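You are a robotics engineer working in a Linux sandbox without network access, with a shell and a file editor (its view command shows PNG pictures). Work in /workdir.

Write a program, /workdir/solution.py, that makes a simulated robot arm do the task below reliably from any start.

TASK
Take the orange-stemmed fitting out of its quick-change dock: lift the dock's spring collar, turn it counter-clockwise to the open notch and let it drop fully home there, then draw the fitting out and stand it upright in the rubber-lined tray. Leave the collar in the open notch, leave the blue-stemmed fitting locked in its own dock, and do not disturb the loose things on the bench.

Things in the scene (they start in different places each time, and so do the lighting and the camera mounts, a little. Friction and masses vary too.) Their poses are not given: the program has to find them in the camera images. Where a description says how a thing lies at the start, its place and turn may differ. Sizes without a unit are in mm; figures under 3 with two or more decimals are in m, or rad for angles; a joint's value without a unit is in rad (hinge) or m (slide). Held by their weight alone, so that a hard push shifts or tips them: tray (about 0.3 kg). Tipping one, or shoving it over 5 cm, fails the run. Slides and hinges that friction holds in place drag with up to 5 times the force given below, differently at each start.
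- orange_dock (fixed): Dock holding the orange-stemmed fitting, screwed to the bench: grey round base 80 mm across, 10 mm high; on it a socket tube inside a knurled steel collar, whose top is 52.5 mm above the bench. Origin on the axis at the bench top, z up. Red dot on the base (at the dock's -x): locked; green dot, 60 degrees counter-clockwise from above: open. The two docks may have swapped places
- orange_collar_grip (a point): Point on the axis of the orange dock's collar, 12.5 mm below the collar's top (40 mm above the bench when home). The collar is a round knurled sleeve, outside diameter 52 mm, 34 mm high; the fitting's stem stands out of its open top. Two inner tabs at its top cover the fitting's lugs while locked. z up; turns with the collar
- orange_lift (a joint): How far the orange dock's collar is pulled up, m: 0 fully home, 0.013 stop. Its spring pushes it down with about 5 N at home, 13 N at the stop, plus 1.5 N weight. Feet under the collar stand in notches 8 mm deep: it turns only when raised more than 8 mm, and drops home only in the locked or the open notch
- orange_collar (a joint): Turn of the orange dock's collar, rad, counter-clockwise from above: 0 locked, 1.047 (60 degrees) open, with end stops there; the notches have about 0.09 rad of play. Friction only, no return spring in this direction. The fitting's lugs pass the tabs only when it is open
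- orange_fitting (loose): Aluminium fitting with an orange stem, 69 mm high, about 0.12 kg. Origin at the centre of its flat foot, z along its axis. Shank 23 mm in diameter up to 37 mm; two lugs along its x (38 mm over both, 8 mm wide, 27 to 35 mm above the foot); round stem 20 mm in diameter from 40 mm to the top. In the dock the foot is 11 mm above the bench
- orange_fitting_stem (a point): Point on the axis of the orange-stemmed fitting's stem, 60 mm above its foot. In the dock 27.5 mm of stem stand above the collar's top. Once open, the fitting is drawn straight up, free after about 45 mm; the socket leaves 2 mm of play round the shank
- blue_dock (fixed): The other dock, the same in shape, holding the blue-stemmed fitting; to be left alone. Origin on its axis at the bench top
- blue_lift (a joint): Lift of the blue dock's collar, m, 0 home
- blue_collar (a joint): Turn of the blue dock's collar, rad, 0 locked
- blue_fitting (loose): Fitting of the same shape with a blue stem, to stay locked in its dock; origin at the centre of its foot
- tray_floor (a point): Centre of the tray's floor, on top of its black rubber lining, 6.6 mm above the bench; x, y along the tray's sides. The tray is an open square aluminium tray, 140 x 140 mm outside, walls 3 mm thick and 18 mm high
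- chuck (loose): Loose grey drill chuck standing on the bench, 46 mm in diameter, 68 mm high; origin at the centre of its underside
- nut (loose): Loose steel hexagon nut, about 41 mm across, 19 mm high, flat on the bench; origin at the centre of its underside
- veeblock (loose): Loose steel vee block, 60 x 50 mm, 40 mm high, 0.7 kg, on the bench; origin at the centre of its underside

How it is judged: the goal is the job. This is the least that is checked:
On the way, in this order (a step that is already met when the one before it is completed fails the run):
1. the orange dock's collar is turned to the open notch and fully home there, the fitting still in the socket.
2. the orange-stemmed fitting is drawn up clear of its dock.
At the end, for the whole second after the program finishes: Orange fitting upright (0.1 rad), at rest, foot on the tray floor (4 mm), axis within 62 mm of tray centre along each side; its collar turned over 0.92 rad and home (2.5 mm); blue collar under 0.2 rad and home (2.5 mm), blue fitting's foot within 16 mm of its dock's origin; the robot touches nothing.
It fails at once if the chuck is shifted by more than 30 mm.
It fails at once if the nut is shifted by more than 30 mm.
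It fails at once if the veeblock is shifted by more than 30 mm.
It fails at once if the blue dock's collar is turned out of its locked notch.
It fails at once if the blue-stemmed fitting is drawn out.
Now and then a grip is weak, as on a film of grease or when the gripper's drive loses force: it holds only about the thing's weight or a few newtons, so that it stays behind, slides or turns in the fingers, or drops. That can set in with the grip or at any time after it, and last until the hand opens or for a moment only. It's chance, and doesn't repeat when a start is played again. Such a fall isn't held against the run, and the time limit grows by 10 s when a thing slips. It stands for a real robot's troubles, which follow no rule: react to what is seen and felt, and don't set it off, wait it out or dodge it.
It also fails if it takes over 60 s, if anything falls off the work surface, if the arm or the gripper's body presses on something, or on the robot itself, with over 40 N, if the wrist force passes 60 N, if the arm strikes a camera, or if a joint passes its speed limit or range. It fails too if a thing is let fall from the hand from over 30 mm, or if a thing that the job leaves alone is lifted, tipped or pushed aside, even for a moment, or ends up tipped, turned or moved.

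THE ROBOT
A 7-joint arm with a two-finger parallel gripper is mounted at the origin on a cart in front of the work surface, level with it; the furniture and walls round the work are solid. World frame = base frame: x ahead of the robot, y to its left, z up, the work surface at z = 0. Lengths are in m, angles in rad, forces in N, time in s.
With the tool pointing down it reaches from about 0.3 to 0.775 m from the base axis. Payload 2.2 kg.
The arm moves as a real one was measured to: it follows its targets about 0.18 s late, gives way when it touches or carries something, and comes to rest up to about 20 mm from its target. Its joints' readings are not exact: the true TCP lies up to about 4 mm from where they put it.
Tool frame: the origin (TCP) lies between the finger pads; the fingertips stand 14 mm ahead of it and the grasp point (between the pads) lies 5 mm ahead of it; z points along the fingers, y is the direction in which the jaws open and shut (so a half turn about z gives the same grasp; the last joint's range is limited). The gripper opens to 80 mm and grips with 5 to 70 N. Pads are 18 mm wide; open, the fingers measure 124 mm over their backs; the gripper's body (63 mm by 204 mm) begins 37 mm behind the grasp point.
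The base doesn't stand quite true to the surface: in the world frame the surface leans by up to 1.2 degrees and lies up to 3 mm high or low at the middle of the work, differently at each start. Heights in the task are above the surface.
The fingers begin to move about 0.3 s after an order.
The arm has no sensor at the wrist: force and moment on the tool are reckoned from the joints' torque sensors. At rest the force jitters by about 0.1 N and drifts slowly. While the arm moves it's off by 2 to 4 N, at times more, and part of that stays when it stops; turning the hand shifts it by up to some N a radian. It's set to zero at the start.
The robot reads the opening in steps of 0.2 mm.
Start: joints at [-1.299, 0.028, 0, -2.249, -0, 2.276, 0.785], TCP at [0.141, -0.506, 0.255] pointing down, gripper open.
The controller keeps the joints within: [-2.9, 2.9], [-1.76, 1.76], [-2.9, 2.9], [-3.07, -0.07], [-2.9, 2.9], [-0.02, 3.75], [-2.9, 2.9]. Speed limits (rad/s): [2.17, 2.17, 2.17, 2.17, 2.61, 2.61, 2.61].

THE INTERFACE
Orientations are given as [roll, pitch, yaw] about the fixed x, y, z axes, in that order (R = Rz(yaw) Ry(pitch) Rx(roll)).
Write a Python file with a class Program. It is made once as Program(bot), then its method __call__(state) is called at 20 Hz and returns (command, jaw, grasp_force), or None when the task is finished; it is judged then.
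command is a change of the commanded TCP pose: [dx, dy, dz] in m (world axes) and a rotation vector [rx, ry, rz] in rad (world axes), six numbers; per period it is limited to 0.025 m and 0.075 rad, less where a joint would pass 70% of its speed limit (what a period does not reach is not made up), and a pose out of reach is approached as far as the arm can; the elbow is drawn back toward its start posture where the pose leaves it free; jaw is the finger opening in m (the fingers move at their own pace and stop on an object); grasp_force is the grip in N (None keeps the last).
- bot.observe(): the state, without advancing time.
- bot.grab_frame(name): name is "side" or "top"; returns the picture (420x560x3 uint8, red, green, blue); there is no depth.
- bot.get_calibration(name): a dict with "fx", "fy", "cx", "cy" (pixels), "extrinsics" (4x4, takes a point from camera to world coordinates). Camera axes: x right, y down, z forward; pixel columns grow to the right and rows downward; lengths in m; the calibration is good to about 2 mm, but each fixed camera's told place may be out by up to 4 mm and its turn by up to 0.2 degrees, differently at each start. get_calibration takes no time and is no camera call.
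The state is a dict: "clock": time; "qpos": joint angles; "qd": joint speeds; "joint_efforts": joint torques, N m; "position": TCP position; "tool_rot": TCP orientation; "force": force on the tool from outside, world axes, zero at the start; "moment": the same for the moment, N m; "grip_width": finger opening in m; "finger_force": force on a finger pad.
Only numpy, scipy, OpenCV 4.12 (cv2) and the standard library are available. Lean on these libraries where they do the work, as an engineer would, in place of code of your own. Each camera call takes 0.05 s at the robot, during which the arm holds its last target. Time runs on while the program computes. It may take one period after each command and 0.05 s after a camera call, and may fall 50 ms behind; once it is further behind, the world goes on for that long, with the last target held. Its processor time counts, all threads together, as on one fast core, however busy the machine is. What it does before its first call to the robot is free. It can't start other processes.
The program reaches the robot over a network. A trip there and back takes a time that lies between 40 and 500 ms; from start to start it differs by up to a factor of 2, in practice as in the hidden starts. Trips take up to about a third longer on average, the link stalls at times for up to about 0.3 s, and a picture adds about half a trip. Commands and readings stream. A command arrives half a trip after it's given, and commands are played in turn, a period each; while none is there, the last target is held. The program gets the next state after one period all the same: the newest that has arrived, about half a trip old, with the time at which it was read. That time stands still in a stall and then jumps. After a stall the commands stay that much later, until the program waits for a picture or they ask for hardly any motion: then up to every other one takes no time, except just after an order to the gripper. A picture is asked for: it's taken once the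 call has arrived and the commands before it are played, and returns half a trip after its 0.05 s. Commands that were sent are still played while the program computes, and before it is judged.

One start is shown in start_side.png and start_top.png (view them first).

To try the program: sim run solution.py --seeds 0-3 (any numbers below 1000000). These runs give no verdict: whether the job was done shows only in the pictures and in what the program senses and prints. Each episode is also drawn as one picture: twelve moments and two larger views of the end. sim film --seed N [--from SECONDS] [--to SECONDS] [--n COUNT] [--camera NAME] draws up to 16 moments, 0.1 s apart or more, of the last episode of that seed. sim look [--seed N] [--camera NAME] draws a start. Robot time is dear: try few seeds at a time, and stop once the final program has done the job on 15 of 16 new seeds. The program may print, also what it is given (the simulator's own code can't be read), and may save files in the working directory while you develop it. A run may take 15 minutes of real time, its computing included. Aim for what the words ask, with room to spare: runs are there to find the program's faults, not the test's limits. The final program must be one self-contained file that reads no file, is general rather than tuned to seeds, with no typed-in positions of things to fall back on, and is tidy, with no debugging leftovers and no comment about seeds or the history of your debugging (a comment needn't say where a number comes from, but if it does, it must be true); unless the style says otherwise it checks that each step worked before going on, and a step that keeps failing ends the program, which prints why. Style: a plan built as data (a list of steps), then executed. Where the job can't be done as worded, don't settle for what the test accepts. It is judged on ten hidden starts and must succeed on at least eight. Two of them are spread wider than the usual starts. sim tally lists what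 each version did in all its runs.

View /workdir/start_side.png

View /workdir/start_top.png

```bash
cd /workdir; ls -la; sim --help; sim run --help; sim look --help; sim film --help; nproc; python3 -V
```

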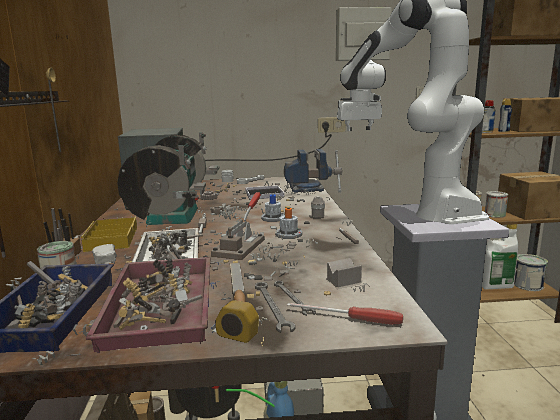

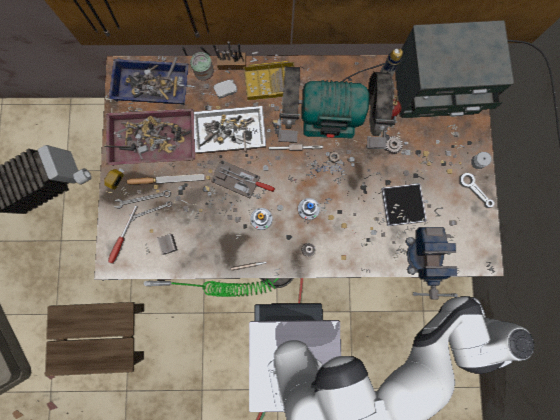

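```text
total 816
drwxr-xr-x  3 agent agent   4096 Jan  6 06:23 .
drwxr-xr-x 23 root  root    4096 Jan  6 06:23 ..
drwxr-xr-x  2 agent agent   4096 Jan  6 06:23 pics
-rw-r--r--  1 agent agent 410234 Jan  1  1970 start_side.png
-rw-r--r--  1 agent agent 409366 Jan  1  1970 start_top.png
usage: sim [-h] {run,look,film,tally} ...

positional arguments:
  {run,look,film,tally}

options:
  -h, --help            show this help message and exit
usage: sim run [-h] [--seeds SEEDS] [--film] program

positional arguments:
  program

options:
  -h, --help     show this help message and exit
  --seeds SEEDS
  --film
usage: sim look [-h] [--seed SEED] [--camera CAMERA]

options:
  -h, --help       show this help message and exit
  --seed SEED
  --camera CAMERA
usage: sim film [-h] [--seed SEED] [--from START] [--to STOP] [--n N]
                [--camera CAMERA]

options:
  -h, --help       show this help message and exit
  --seed SEED
  --from START
  --to STOP
  --n N
  --camera CAMERA
4
Python 3.13.15
```

```bash
cd /workdir; ls pics; sim tally; for s in 0 1 2; do sim look --seed $s; done; ls pics; python3 -c "import cv2, scipy, numpy; print(cv2.__version__, scipy.__version__, numpy.__version__)"; python3 -c "import matplotlib"
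```

```text
no runs yet
picture: /workdir/pics/look_1.png
picture: /workdir/pics/look_2.png
picture: /workdir/pics/look_3.png
look_1.png
look_2.png
look_3.png
4.12.0 1.16.1 2.3.5
Traceback (most recent call last):
  File "<string>", line 1, in <module>
    import matplotlib
ModuleNotFoundError: No module named 'matplotlib'
```

View /workdir/pics/look_1.png

```bash
cd /workdir; mkdir -p data; cat > grab.py <<'E'
import numpy as np, cv2, pickle, time, os
class Program:
    def __init__(s, bot):
        s.bot=bot
        st=bot.observe()
        d={'st':st}
        for n in ('top','side'):
            d[n+'_cal']=bot.get_calibration(n)
            d[n]=[bot.grab_frame(n) for _ in range(3)]
            print(n,d[n+'_cal'],bot.observe()['clock'])
        print(st)
        k=len(os.listdir('/workdir/data'))
        pickle.dump(d,open(f'/workdir/data/g{k}.pkl','wb'))
    def __call__(s,state): return None
E
time sim run grab.py --seeds 0-5; ls data pics
```

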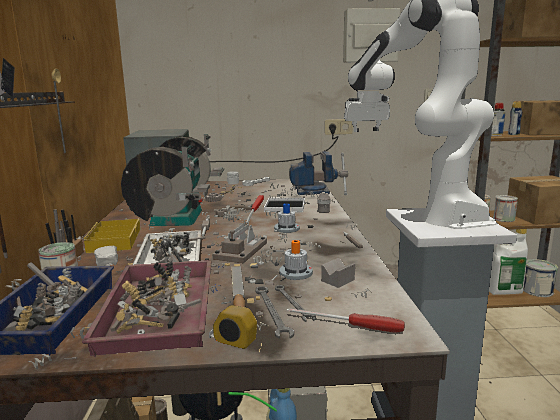

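```text
seed 0: ran (2.3 s)
  peaks (forces smoothed over 0.04 s; joint_speed as a share of its limit): {'wrist_N': 0.05, 'joint_speed': 0.0}
  printed:
    top {'fx': 443.9254971390763, 'fy': 443.9254971390763, 'cx': 278.76898535038333, 'cy': 209.4778807620303, 'extrinsics': array([[ 0.00402698, -0.98621093,  0.16544421,  0.29919176],
           [-0.99995224, -0.00249794,  0.00944905,  0.06043011],
           [-0.00890549, -0.16547435, -0.98617388,  1.59165257],
           [ 0.        ,  0.        ,  0.        ,  1.        ]])} 0.4583
    side {'fx': 436.6047510290692, 'fy': 436.6047510290692, 'cx': 281.4260195047889, 'cy': 205.6234525660027, 'extrinsics': array([[-0.99780773,  0.03029103, -0.0588403 ,  0.61519103],
           [ 0.0648769 ,  0.27218246, -0.96005609,  1.32703454],
           [-0.01306579, -0.96176877, -0.27355095,  0.44107162],
           [ 0.        ,  0.        ,  0.        ,  1.        ]])} 0.9667
    {'clock': 0.0, 'qpos': array([-1.29910196e+00,  2.75867549e-02,  1.04146273e-04, -2.25262721e+00,
           -1.48332083e-07,  2.27659485e+00,  7.85403918e-01]), 'qd': array([-0.00237553, -0.00098409, -0.00180507, -0.00027922,  0.00089061,
            0.0039136 ,  0.00075794]), 'joint_efforts': array([ -0.08091316, -29.19506421,  -0.0491638 ,  21.59143599,
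             0.48108509,   2.45451839,   0.02943843]), 'position': array([ 0.14055115, -0.50431749,  0.25314864]), 'tool_rot': array([-3.14158992,  0.00361911, -1.29900466]), 'force': array([0., 0., 0.]), 'moment': array([-0.00243106, -0.0015725 , -0.00365671]), 'finger_force': 0.0, 'grip_width': 0.08058499999999999}
seed 1: ran (2.42 s)
  peaks (forces smoothed over 0.04 s; joint_speed as a share of its limit): {'wrist_N': 0.08, 'joint_speed': 0.0}
  printed:
    top {'fx': 443.9254971390763, 'fy': 443.9254971390763, 'cx': 278.76898535038333, 'cy': 209.4778807620303, 'extrinsics': array([[-0.01911975, -0.99153527,  0.12842212,  0.32718509],
           [-0.99980377,  0.01829524, -0.007597  ,  0.06844074],
           [ 0.00518318, -0.12854217, -0.9916905 ,  1.58956399],
           [ 0.        ,  0.        ,  0.        ,  1.        ]])} 0.525
    side {'fx': 436.6047510290692, 'fy': 436.6047510290692, 'cx': 281.4260195047889, 'cy': 205.6234525660027, 'extrinsics': array([[-0.99682376,  0.01468589, -0.07827332,  0.63995443],
           [ 0.07923669,  0.28157191, -0.95626294,  1.33755523],
           [ 0.00799599, -0.95942774, -0.28184123,  0.44418639],
           [ 0.        ,  0.        ,  0.        ,  1.        ]])} 1.0667
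    {'clock': 0.0, 'qpos': array([-1.29909951e+00,  2.75885280e-02,  1.00453096e-04, -2.25262883e+00,
            6.14806025e-07,  2.27659754e+00,  7.85398896e-01]), 'qd': array([-0.00206561, -0.00081058,  0.00226911,  0.00180861,  0.00142981,
            0.00177495,  0.00101856]), 'joint_efforts': array([ 4.80149630e-01, -2.93539248e+01,  4.98420572e-01,  2.15176290e+01,
            4.75798510e-01,  2.44167583e+00,  2.93294768e-02]), 'position': array([ 0.14055053, -0.50431743,  0.25314724]), 'tool_rot': array([-3.14158942,  0.00361982, -1.29900138]), 'force': array([0., 0., 0.]), 'moment': array([ 0.00360847, -0.00825602,  0.00244263]), 'finger_force': 0.0, 'grip_width': 0.08058499999999999}
seed 2: ran (2.28 s)
  peaks (forces smoothed over 0.04 s; joint_speed as a share of its limit): {'wrist_N': 0.07, 'joint_speed': 0.0}
  printed:
    top {'fx': 443.9254971390763, 'fy': 443.9254971390763, 'cx': 278.76898535038333, 'cy': 209.4778807620303, 'extrinsics': array([[-0.02873791, -0.98588272,  0.16495272,  0.27973562],
           [-0.99937021,  0.03177426,  0.01579779,  0.03776806],
           [-0.02081602, -0.16439484, -0.98617495,  1.61086094],
           [ 0.        ,  0.        ,  0.        ,  1.        ]])} 0.5083
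    side {'fx': 436.6047510290692, 'fy': 436.6047510290692, 'cx': 281.4260195047889, 'cy': 205.6234525660027, 'extrinsics': array([[-0.99725339,  0.04365594, -0.05983172,  0.63551165],
           [ 0.06990174,  0.2877273 , -0.95515797,  1.32453068],
           [-0.0244831 , -0.95671687, -0.28998865,  0.45929891],
           [ 0.        ,  0.        ,  0.        ,  1.        ]])} 0.9417
    {'clock': 0.0, 'qpos': array([-1.29909618e+00,  2.75894786e-02,  1.02062531e-04, -2.25262770e+00,
           -2.18266558e-06,  2.27660541e+00,  7.85400568e-01]), 'qd': array([ 1.42751238e-03, -7.41489093e-05,  1.45979330e-03, -2.19056867e-03,
            1.39624694e-03,  7.06701082e-04, -8.48653677e-05]), 'joint_efforts': array([-2.13274543e-01, -2.91577343e+01, -1.82163594e-01,  2.16072015e+01,
            4.84252244e-01,  2.45777659e+00,  2.49644307e-02]), 'position': array([ 0.14055329, -0.50431872,  0.25314792]), 'tool_rot': array([-3.14159151,  0.00361177, -1.29899629]), 'force': array([0., 0., 0.]), 'moment': array([ 0.00090878,  0.00474117, -0.00258222]), 'finger_force': 0.0, 'grip_width': 0.08058499999999999}
seed 3: ran (2.35 s)
  peaks (forces smoothed over 0.04 s; joint_speed as a share of its limit): {'wrist_N': 0.1, 'joint_speed': 0.0}
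  printed:
    top {'fx': 443.9254971390763, 'fy': 443.9254971390763, 'cx': 278.76898535038333, 'cy': 209.4778807620303, 'extrinsics': array([[-0.01229677, -0.98527311,  0.17054528,  0.26903867],
           [-0.99986637,  0.01395319,  0.00851727,  0.05034497],
           [-0.01077149, -0.17041775, -0.98531303,  1.60032196],
           [ 0.        ,  0.        ,  0.        ,  1.        ]])} 0.4833
    side {'fx': 436.6047510290692, 'fy': 436.6047510290692, 'cx': 281.4260195047889, 'cy': 205.6234525660027, 'extrinsics': array([[-0.99889967,  0.00712945, -0.04635325,  0.60595007],
           [ 0.04642683,  0.29012474, -0.95586201,  1.32489409],
           [ 0.00663346, -0.95696228, -0.2901365 ,  0.44458117],
           [ 0.        ,  0.        ,  0.        ,  1.        ]])} 1.0083
    {'clock': 0.0, 'qpos': array([-1.29909169e+00,  2.75864611e-02,  9.83493319e-05, -2.25262917e+00,
            4.10986519e-06,  2.27659580e+00,  7.85401383e-01]), 'qd': array([ 2.08225916e-04,  7.07226447e-04, -3.69047603e-04, -1.64949670e-03,
           -2.02338340e-04, -1.60599445e-03,  7.50279166e-05]), 'joint_efforts': array([ -0.59406248, -29.42471395,  -0.556114  ,  21.47456705,
             0.48336751,   2.43974625,   0.03091661]), 'position': array([ 0.14055366, -0.50431622,  0.25314803]), 'tool_rot': array([-3.14158684,  0.00361983, -1.29900041]), 'force': array([0., 0., 0.]), 'moment': array([-0.0024016 , -0.00333865, -0.00510538]), 'finger_force': 0.0, 'grip_width': 0.08058499999999999}
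seed 4: ran (2.18 s)
  peaks (forces smoothed over 0.04 s; joint_speed as a share of its limit): {'wrist_N': 0.1, 'joint_speed': 0.0}
  printed:
    top {'fx': 443.9254971390763, 'fy': 443.9254971390763, 'cx': 278.76898535038333, 'cy': 209.4778807620303, 'extrinsics': array([[-0.03122979, -0.98735698,  0.15540555,  0.32129968],
           [-0.99949016,  0.02981608, -0.01142009,  0.07079346],
           [ 0.00664212, -0.15568297, -0.98778474,  1.58904393],
           [ 0.        ,  0.        ,  0.        ,  1.        ]])} 0.4
    side {'fx': 436.6047510290692, 'fy': 436.6047510290692, 'cx': 281.4260195047889, 'cy': 205.6234525660027, 'extrinsics': array([[-0.99834215, -0.02472757, -0.05197598,  0.62694059],
           [ 0.04346425,  0.26811408, -0.9624062 ,  1.3406051 ],
           [ 0.03773346, -0.96306977, -0.26659482,  0.44528691],
           [ 0.        ,  0.        ,  0.        ,  1.        ]])} 0.8417
    {'clock': 0.0, 'qpos': array([-1.29909892e+00,  2.75884180e-02,  1.01400039e-04, -2.25262504e+00,
            1.20865908e-06,  2.27659446e+00,  7.85395883e-01]), 'qd': array([-0.00073345, -0.00134164, -0.00114126,  0.00048634,  0.00089744,
           -0.00026791, -0.00018002]), 'joint_efforts': array([ 3.67889833e-01, -2.94440039e+01,  3.82269318e-01,  2.14770915e+01,
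            4.71038298e-01,  2.43995893e+00,  2.40737219e-02]), 'position': array([ 0.1405516 , -0.50431803,  0.25314867]), 'tool_rot': array([-3.14158894,  0.00361899, -1.29899721]), 'force': array([0., 0., 0.]), 'moment': array([ 0.00948282, -0.00681096,  0.01018347]), 'finger_force': 0.0, 'grip_width': 0.08058499999999999}
seed 5: ran (2.51 s)
  peaks (forces smoothed over 0.04 s; joint_speed as a share of its limit): {'wrist_N': 0.06, 'joint_speed': 0.0}
  printed:
    top {'fx': 443.9254971390763, 'fy': 443.9254971390763, 'cx': 278.76898535038333, 'cy': 209.4778807620303, 'extrinsics': array([[-0.01832901, -0.98507518,  0.17114594,  0.27706258],
           [-0.99969061,  0.02093468,  0.01343234,  0.03803525],
           [-0.01681475, -0.17084679, -0.98515412,  1.61188578],
           [ 0.        ,  0.        ,  0.        ,  1.        ]])} 0.6583
    side {'fx': 436.6047510290692, 'fy': 436.6047510290692, 'cx': 281.4260195047889, 'cy': 205.6234525660027, 'extrinsics': array([[-0.99566683,  0.04430721, -0.08175844,  0.6447893 ],
           [ 0.09118334,  0.29259544, -0.95187894,  1.31946908],
           [-0.01825295, -0.95520929, -0.29536765,  0.45282276],
           [ 0.        ,  0.        ,  0.        ,  1.        ]])} 1.1667
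    {'clock': 0.0, 'qpos': array([-1.29909853e+00,  2.75863232e-02,  1.00754504e-04, -2.25263271e+00,
            1.71292801e-06,  2.27660209e+00,  7.85395019e-01]), 'qd': array([-0.00116737, -0.00156045,  0.00094819,  0.00045171,  0.00100565,
           -0.00302245, -0.00119755]), 'joint_efforts': array([ -0.13079221, -29.06629013,  -0.1000458 ,  21.64446481,
             0.48232234,   2.46373115,   0.03096514]), 'position': array([ 0.14055117, -0.50431682,  0.25314712]), 'tool_rot': array([-3.14158857,  0.00361695, -1.29899693]), 'force': array([0., 0., 0.]), 'moment': array([-0.00080141,  0.00214511,  0.00343864]), 'finger_force': 0.0, 'grip_width': 0.08058499999999999}
6 run
data:
g0.pkl
g1.pkl
g2.pkl
g3.pkl
g4.pkl
g5.pkl

pics:
look_1.png
look_2.png
look_3.png

real	0m34.872s
user	0m0.043s
sys	0m0.004s
```

```bash
cd /workdir; cat > v.py <<'E'
import pickle,cv2,numpy as np
T=[];S=[]
for k in range(6):
    d=pickle.load(open(f'data/g{k}.pkl','rb'))
    t=d['top'][0][110:300,130:510]; T.append(cv2.resize(t,None,fx=2.5,fy=2.5,interpolation=cv2.INTER_CUBIC))
    s=d['side'][0][160:310,210:390]; S.append(cv2.resize(s,None,fx=3.5,fy=3.5,interpolation=cv2.INTER_CUBIC))
    print(np.std(d['top'][0].astype(float)-d['top'][1])/1.41)
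cv2.imwrite('pics/T.png',np.vstack([np.hstack(T[i:i+2]) for i in (0,2,4)])[...,::-1])
cv2.imwrite('pics/S.png',np.vstack([np.hstack(S[i:i+3]) for i in (0,3)])[...,::-1])
E
python3 v.py
```

View /workdir/pics/T.png

View /workdir/pics/S.png

```text
2.4404482306023745
2.310909920869999
2.4339395781008286
2.3727003459540112
2.475634286654908
2.607936290177352
```

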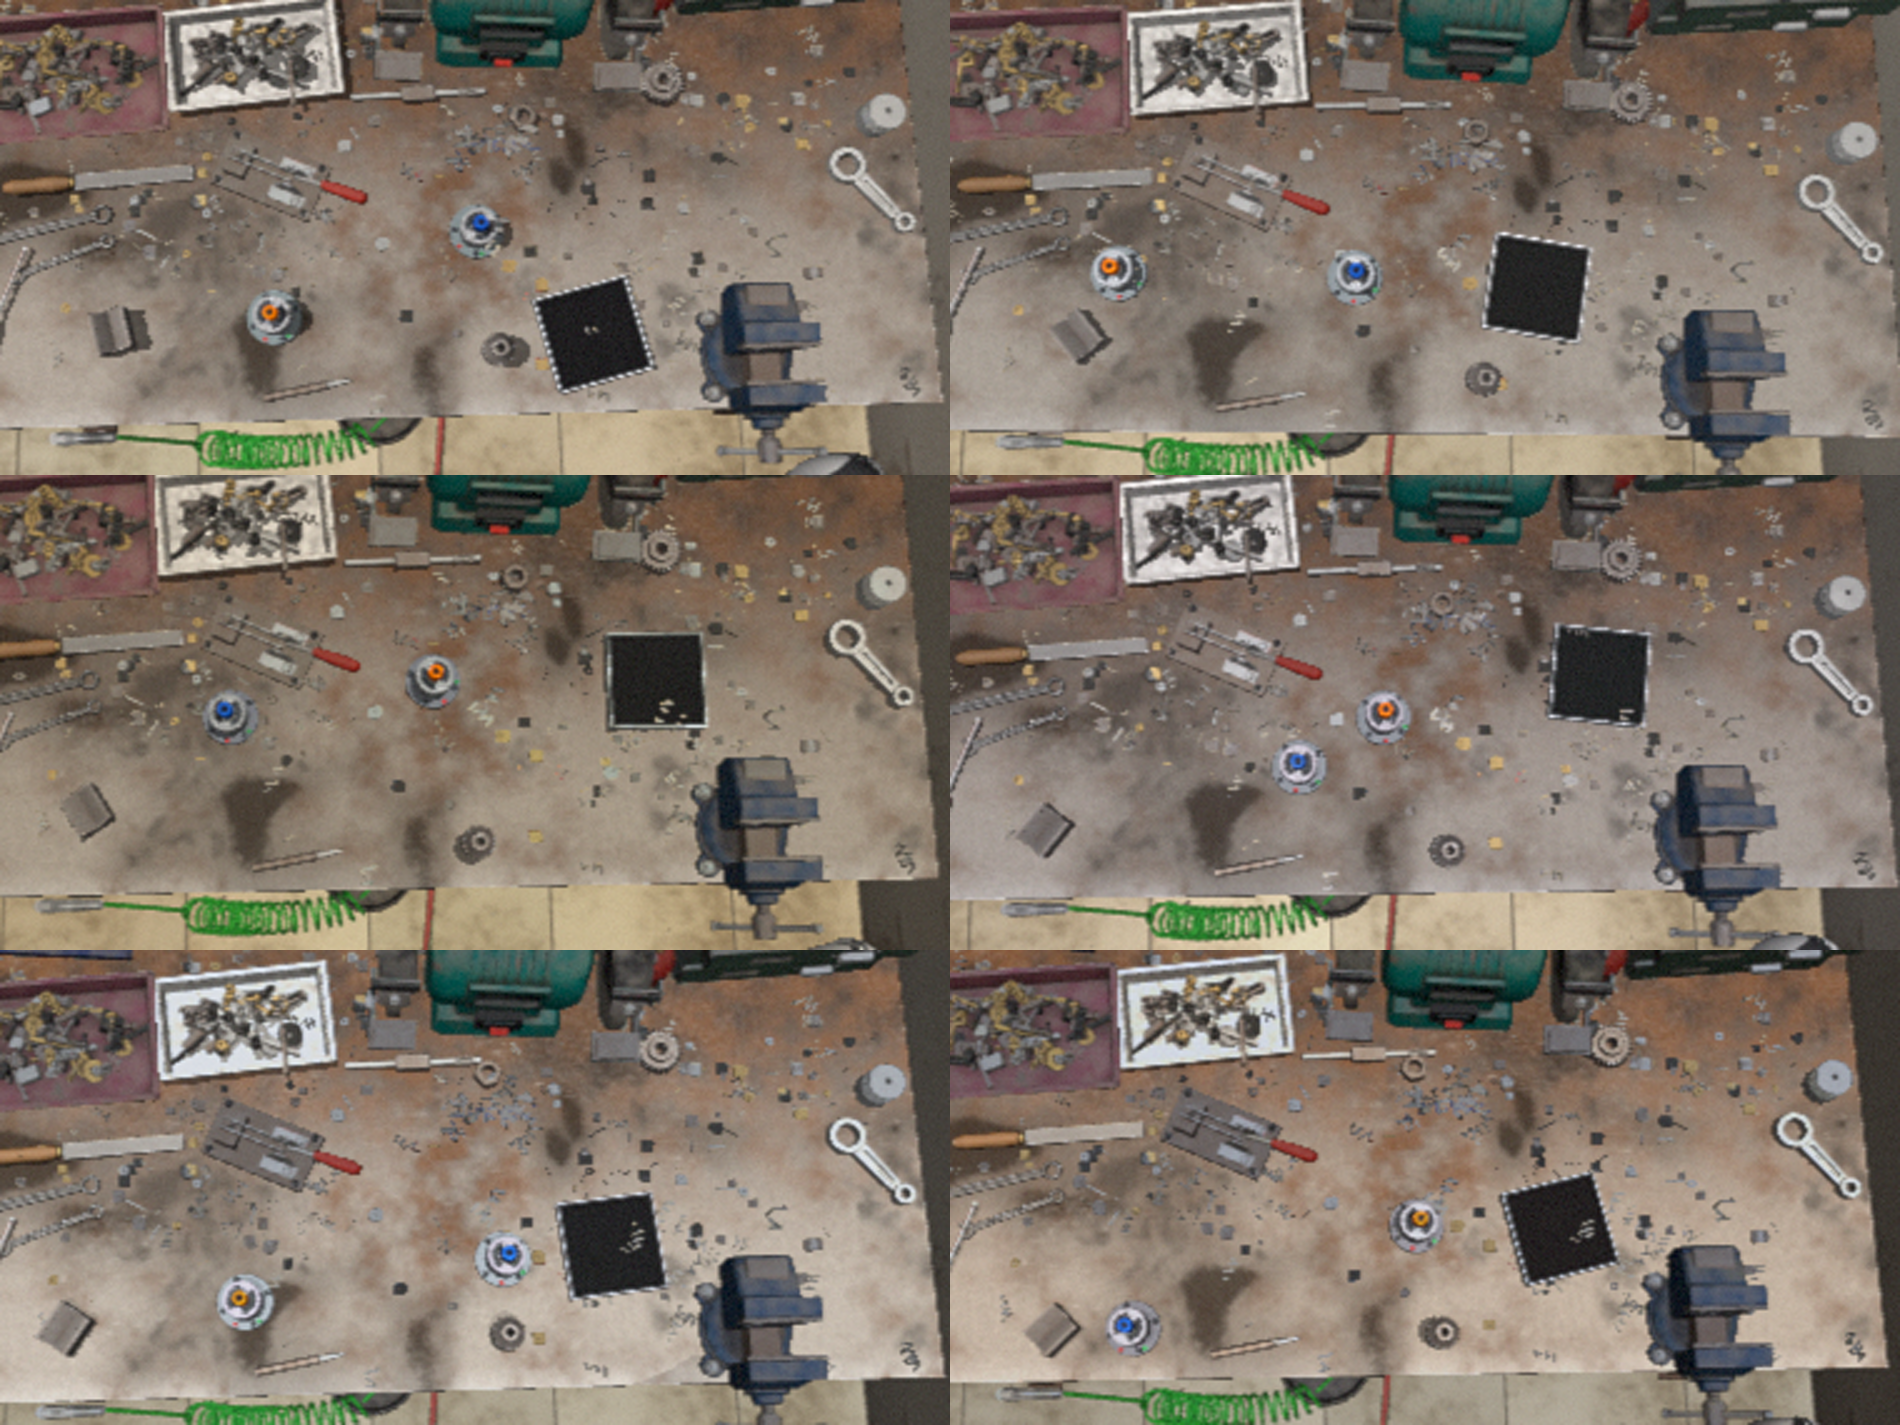

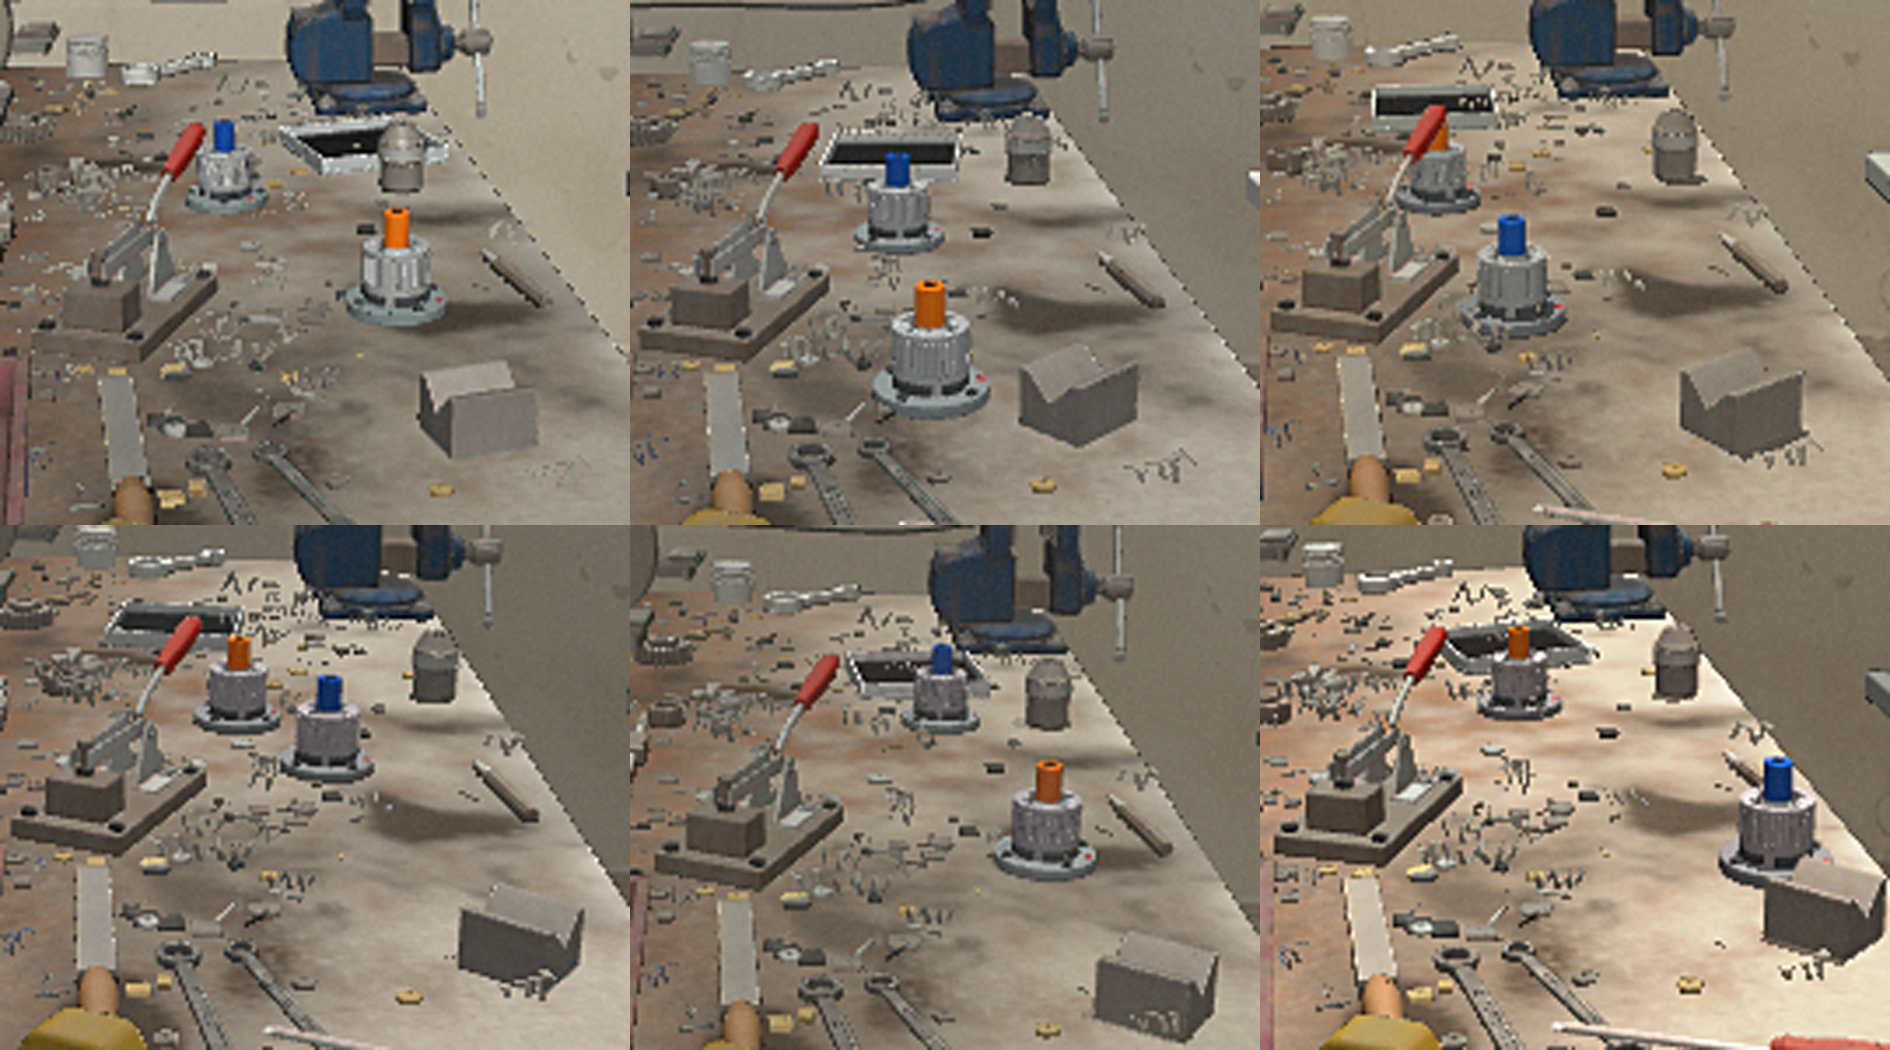

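```bash
cd /workdir; cat > v2.py <<'E'
import pickle,cv2,numpy as np
def ray(c,u,v):
    E=c['extrinsics']; return E[:3,3],E[:3,:3]@np.array([(u-c['cx'])/c['fx'],(v-c['cy'])/c['fy'],1])
def at(c,u,v,z):
    o,d=ray(c,u,v); return o+d*(z-o[2])/d[2]
np.set_printoptions(precision=4,suppress=True)
Z=[]
for k in range(6):
    d=pickle.load(open(f'data/g{k}.pkl','rb'))
    row=[]
    for n in ('top','side'):
        im=d[n][0]; h=cv2.cvtColor(im,cv2.COLOR_RGB2HSV)
        for nm,lo,hi in (('or',(8,170,110),(22,255,255)),('bl',(100,150,90),(125,255,255))):
            m=cv2.inRange(h,lo,hi); N,l,st,ce=cv2.connectedComponentsWithStats(m)
            for i in range(1,N):
                p=at(d[n+'_cal'],*ce[i],.066)
                if st[i,4]>8 and .25<p[0]<.8 and abs(p[1])<.5:
                    print(k,n,nm,st[i],p,np.median(h[l==i],0))
                    if nm=='or' and st[i,4]>15:
                        u,v=ce[i].round().astype(int); r=16 if n=='top' else 24
                        if len(row)<(1 if n=='top' else 2): row.append(cv2.resize(im[v-r+(r-16):v+r+(r-16),u-r:u+r],(300,300),interpolation=cv2.INTER_NEAREST))
    while len(row)<2: row.append(np.zeros((300,300,3),np.uint8))
    Z.append(np.vstack(row))
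cv2.imwrite('pics/Z.png',np.hstack(Z)[...,::-1])
E
python3 v2.py
```

View /workdir/pics/Z.png

```text
0 top or [235 232   6   6  26] [0.4534 0.2096 0.066 ] [ 14.  219.5 199. ]
0 top bl [319 196   6   6  26] [ 0.5716 -0.0899  0.066 ] [110. 205. 158.]
0 side or [320 219   7  12  74] [0.4558 0.2245 0.066 ] [ 13.  233.5 218. ]
0 side bl [271 195   6   8  47] [ 0.5744 -0.0563  0.066 ] [109. 217. 144.]
1 top or [191 214   7   6  30] [0.5305 0.3714 0.066 ] [ 13.  217.5 213.5]
1 top bl [289 216   7   5  27] [0.5255 0.0283 0.066 ] [109. 204. 169.]
1 side or [292 240   8  14 100] [0.5244 0.366  0.066 ] [ 13. 233. 161.]
1 side bl [283 203   7  10  62] [0.5219 0.0377 0.066 ] [109.  213.5 115. ]
2 top or [301 186   6   6  27] [ 0.5966 -0.0323  0.066 ] [ 13. 227. 184.]
2 top bl [217 201   6   6  28] [0.549  0.2617 0.066 ] [109.  200.  157.5]
2 side or [258 196   6   7  21] [ 0.5956 -0.0151  0.066 ] [ 13. 238. 168.]
2 side bl [278 222   8  11  81] [0.5505 0.2545 0.066 ] [108. 210. 122.]
3 top or [301 201   6   6  24] [ 0.5538 -0.0243  0.066 ] [ 12.  206.5 208. ]
3 top bl [266 222   6   5  21] [0.4834 0.099  0.066 ] [110. 174. 187.]
3 side or [275 191   6  10  54] [ 0.5532 -0.0296  0.066 ] [ 12.  231.5 135.5]
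3 side bl [301 203   6   9  30] [0.4785 0.091  0.066 ] [109. 209.  92.]
4 top or [223 247   6   5  23] [0.4294 0.2396 0.066 ] [ 18. 206. 193.]
4 top bl [331 229   6   6  25] [ 0.4797 -0.1319  0.066 ] [108. 199. 205.]
4 side or [326 227   7  12  69] [0.4354 0.2342 0.066 ] [ 11. 197. 135.]
4 side bl [296 194   6   9  36] [ 0.4878 -0.1322  0.066 ] [110.  168.5 102. ]
5 top or [315 215   6   5  24] [ 0.516 -0.077  0.066] [ 17.5 202.  186.5]
5 top bl [197 257   6   6  23] [0.3741 0.3377 0.066 ] [109. 194. 193.]
5 side or [281 189   6   9  49] [ 0.5179 -0.0663  0.066 ] [ 12. 236. 135.]
5 side bl [354 226   8  13  68] [0.3704 0.3249 0.066 ] [109. 212.  98.]
```

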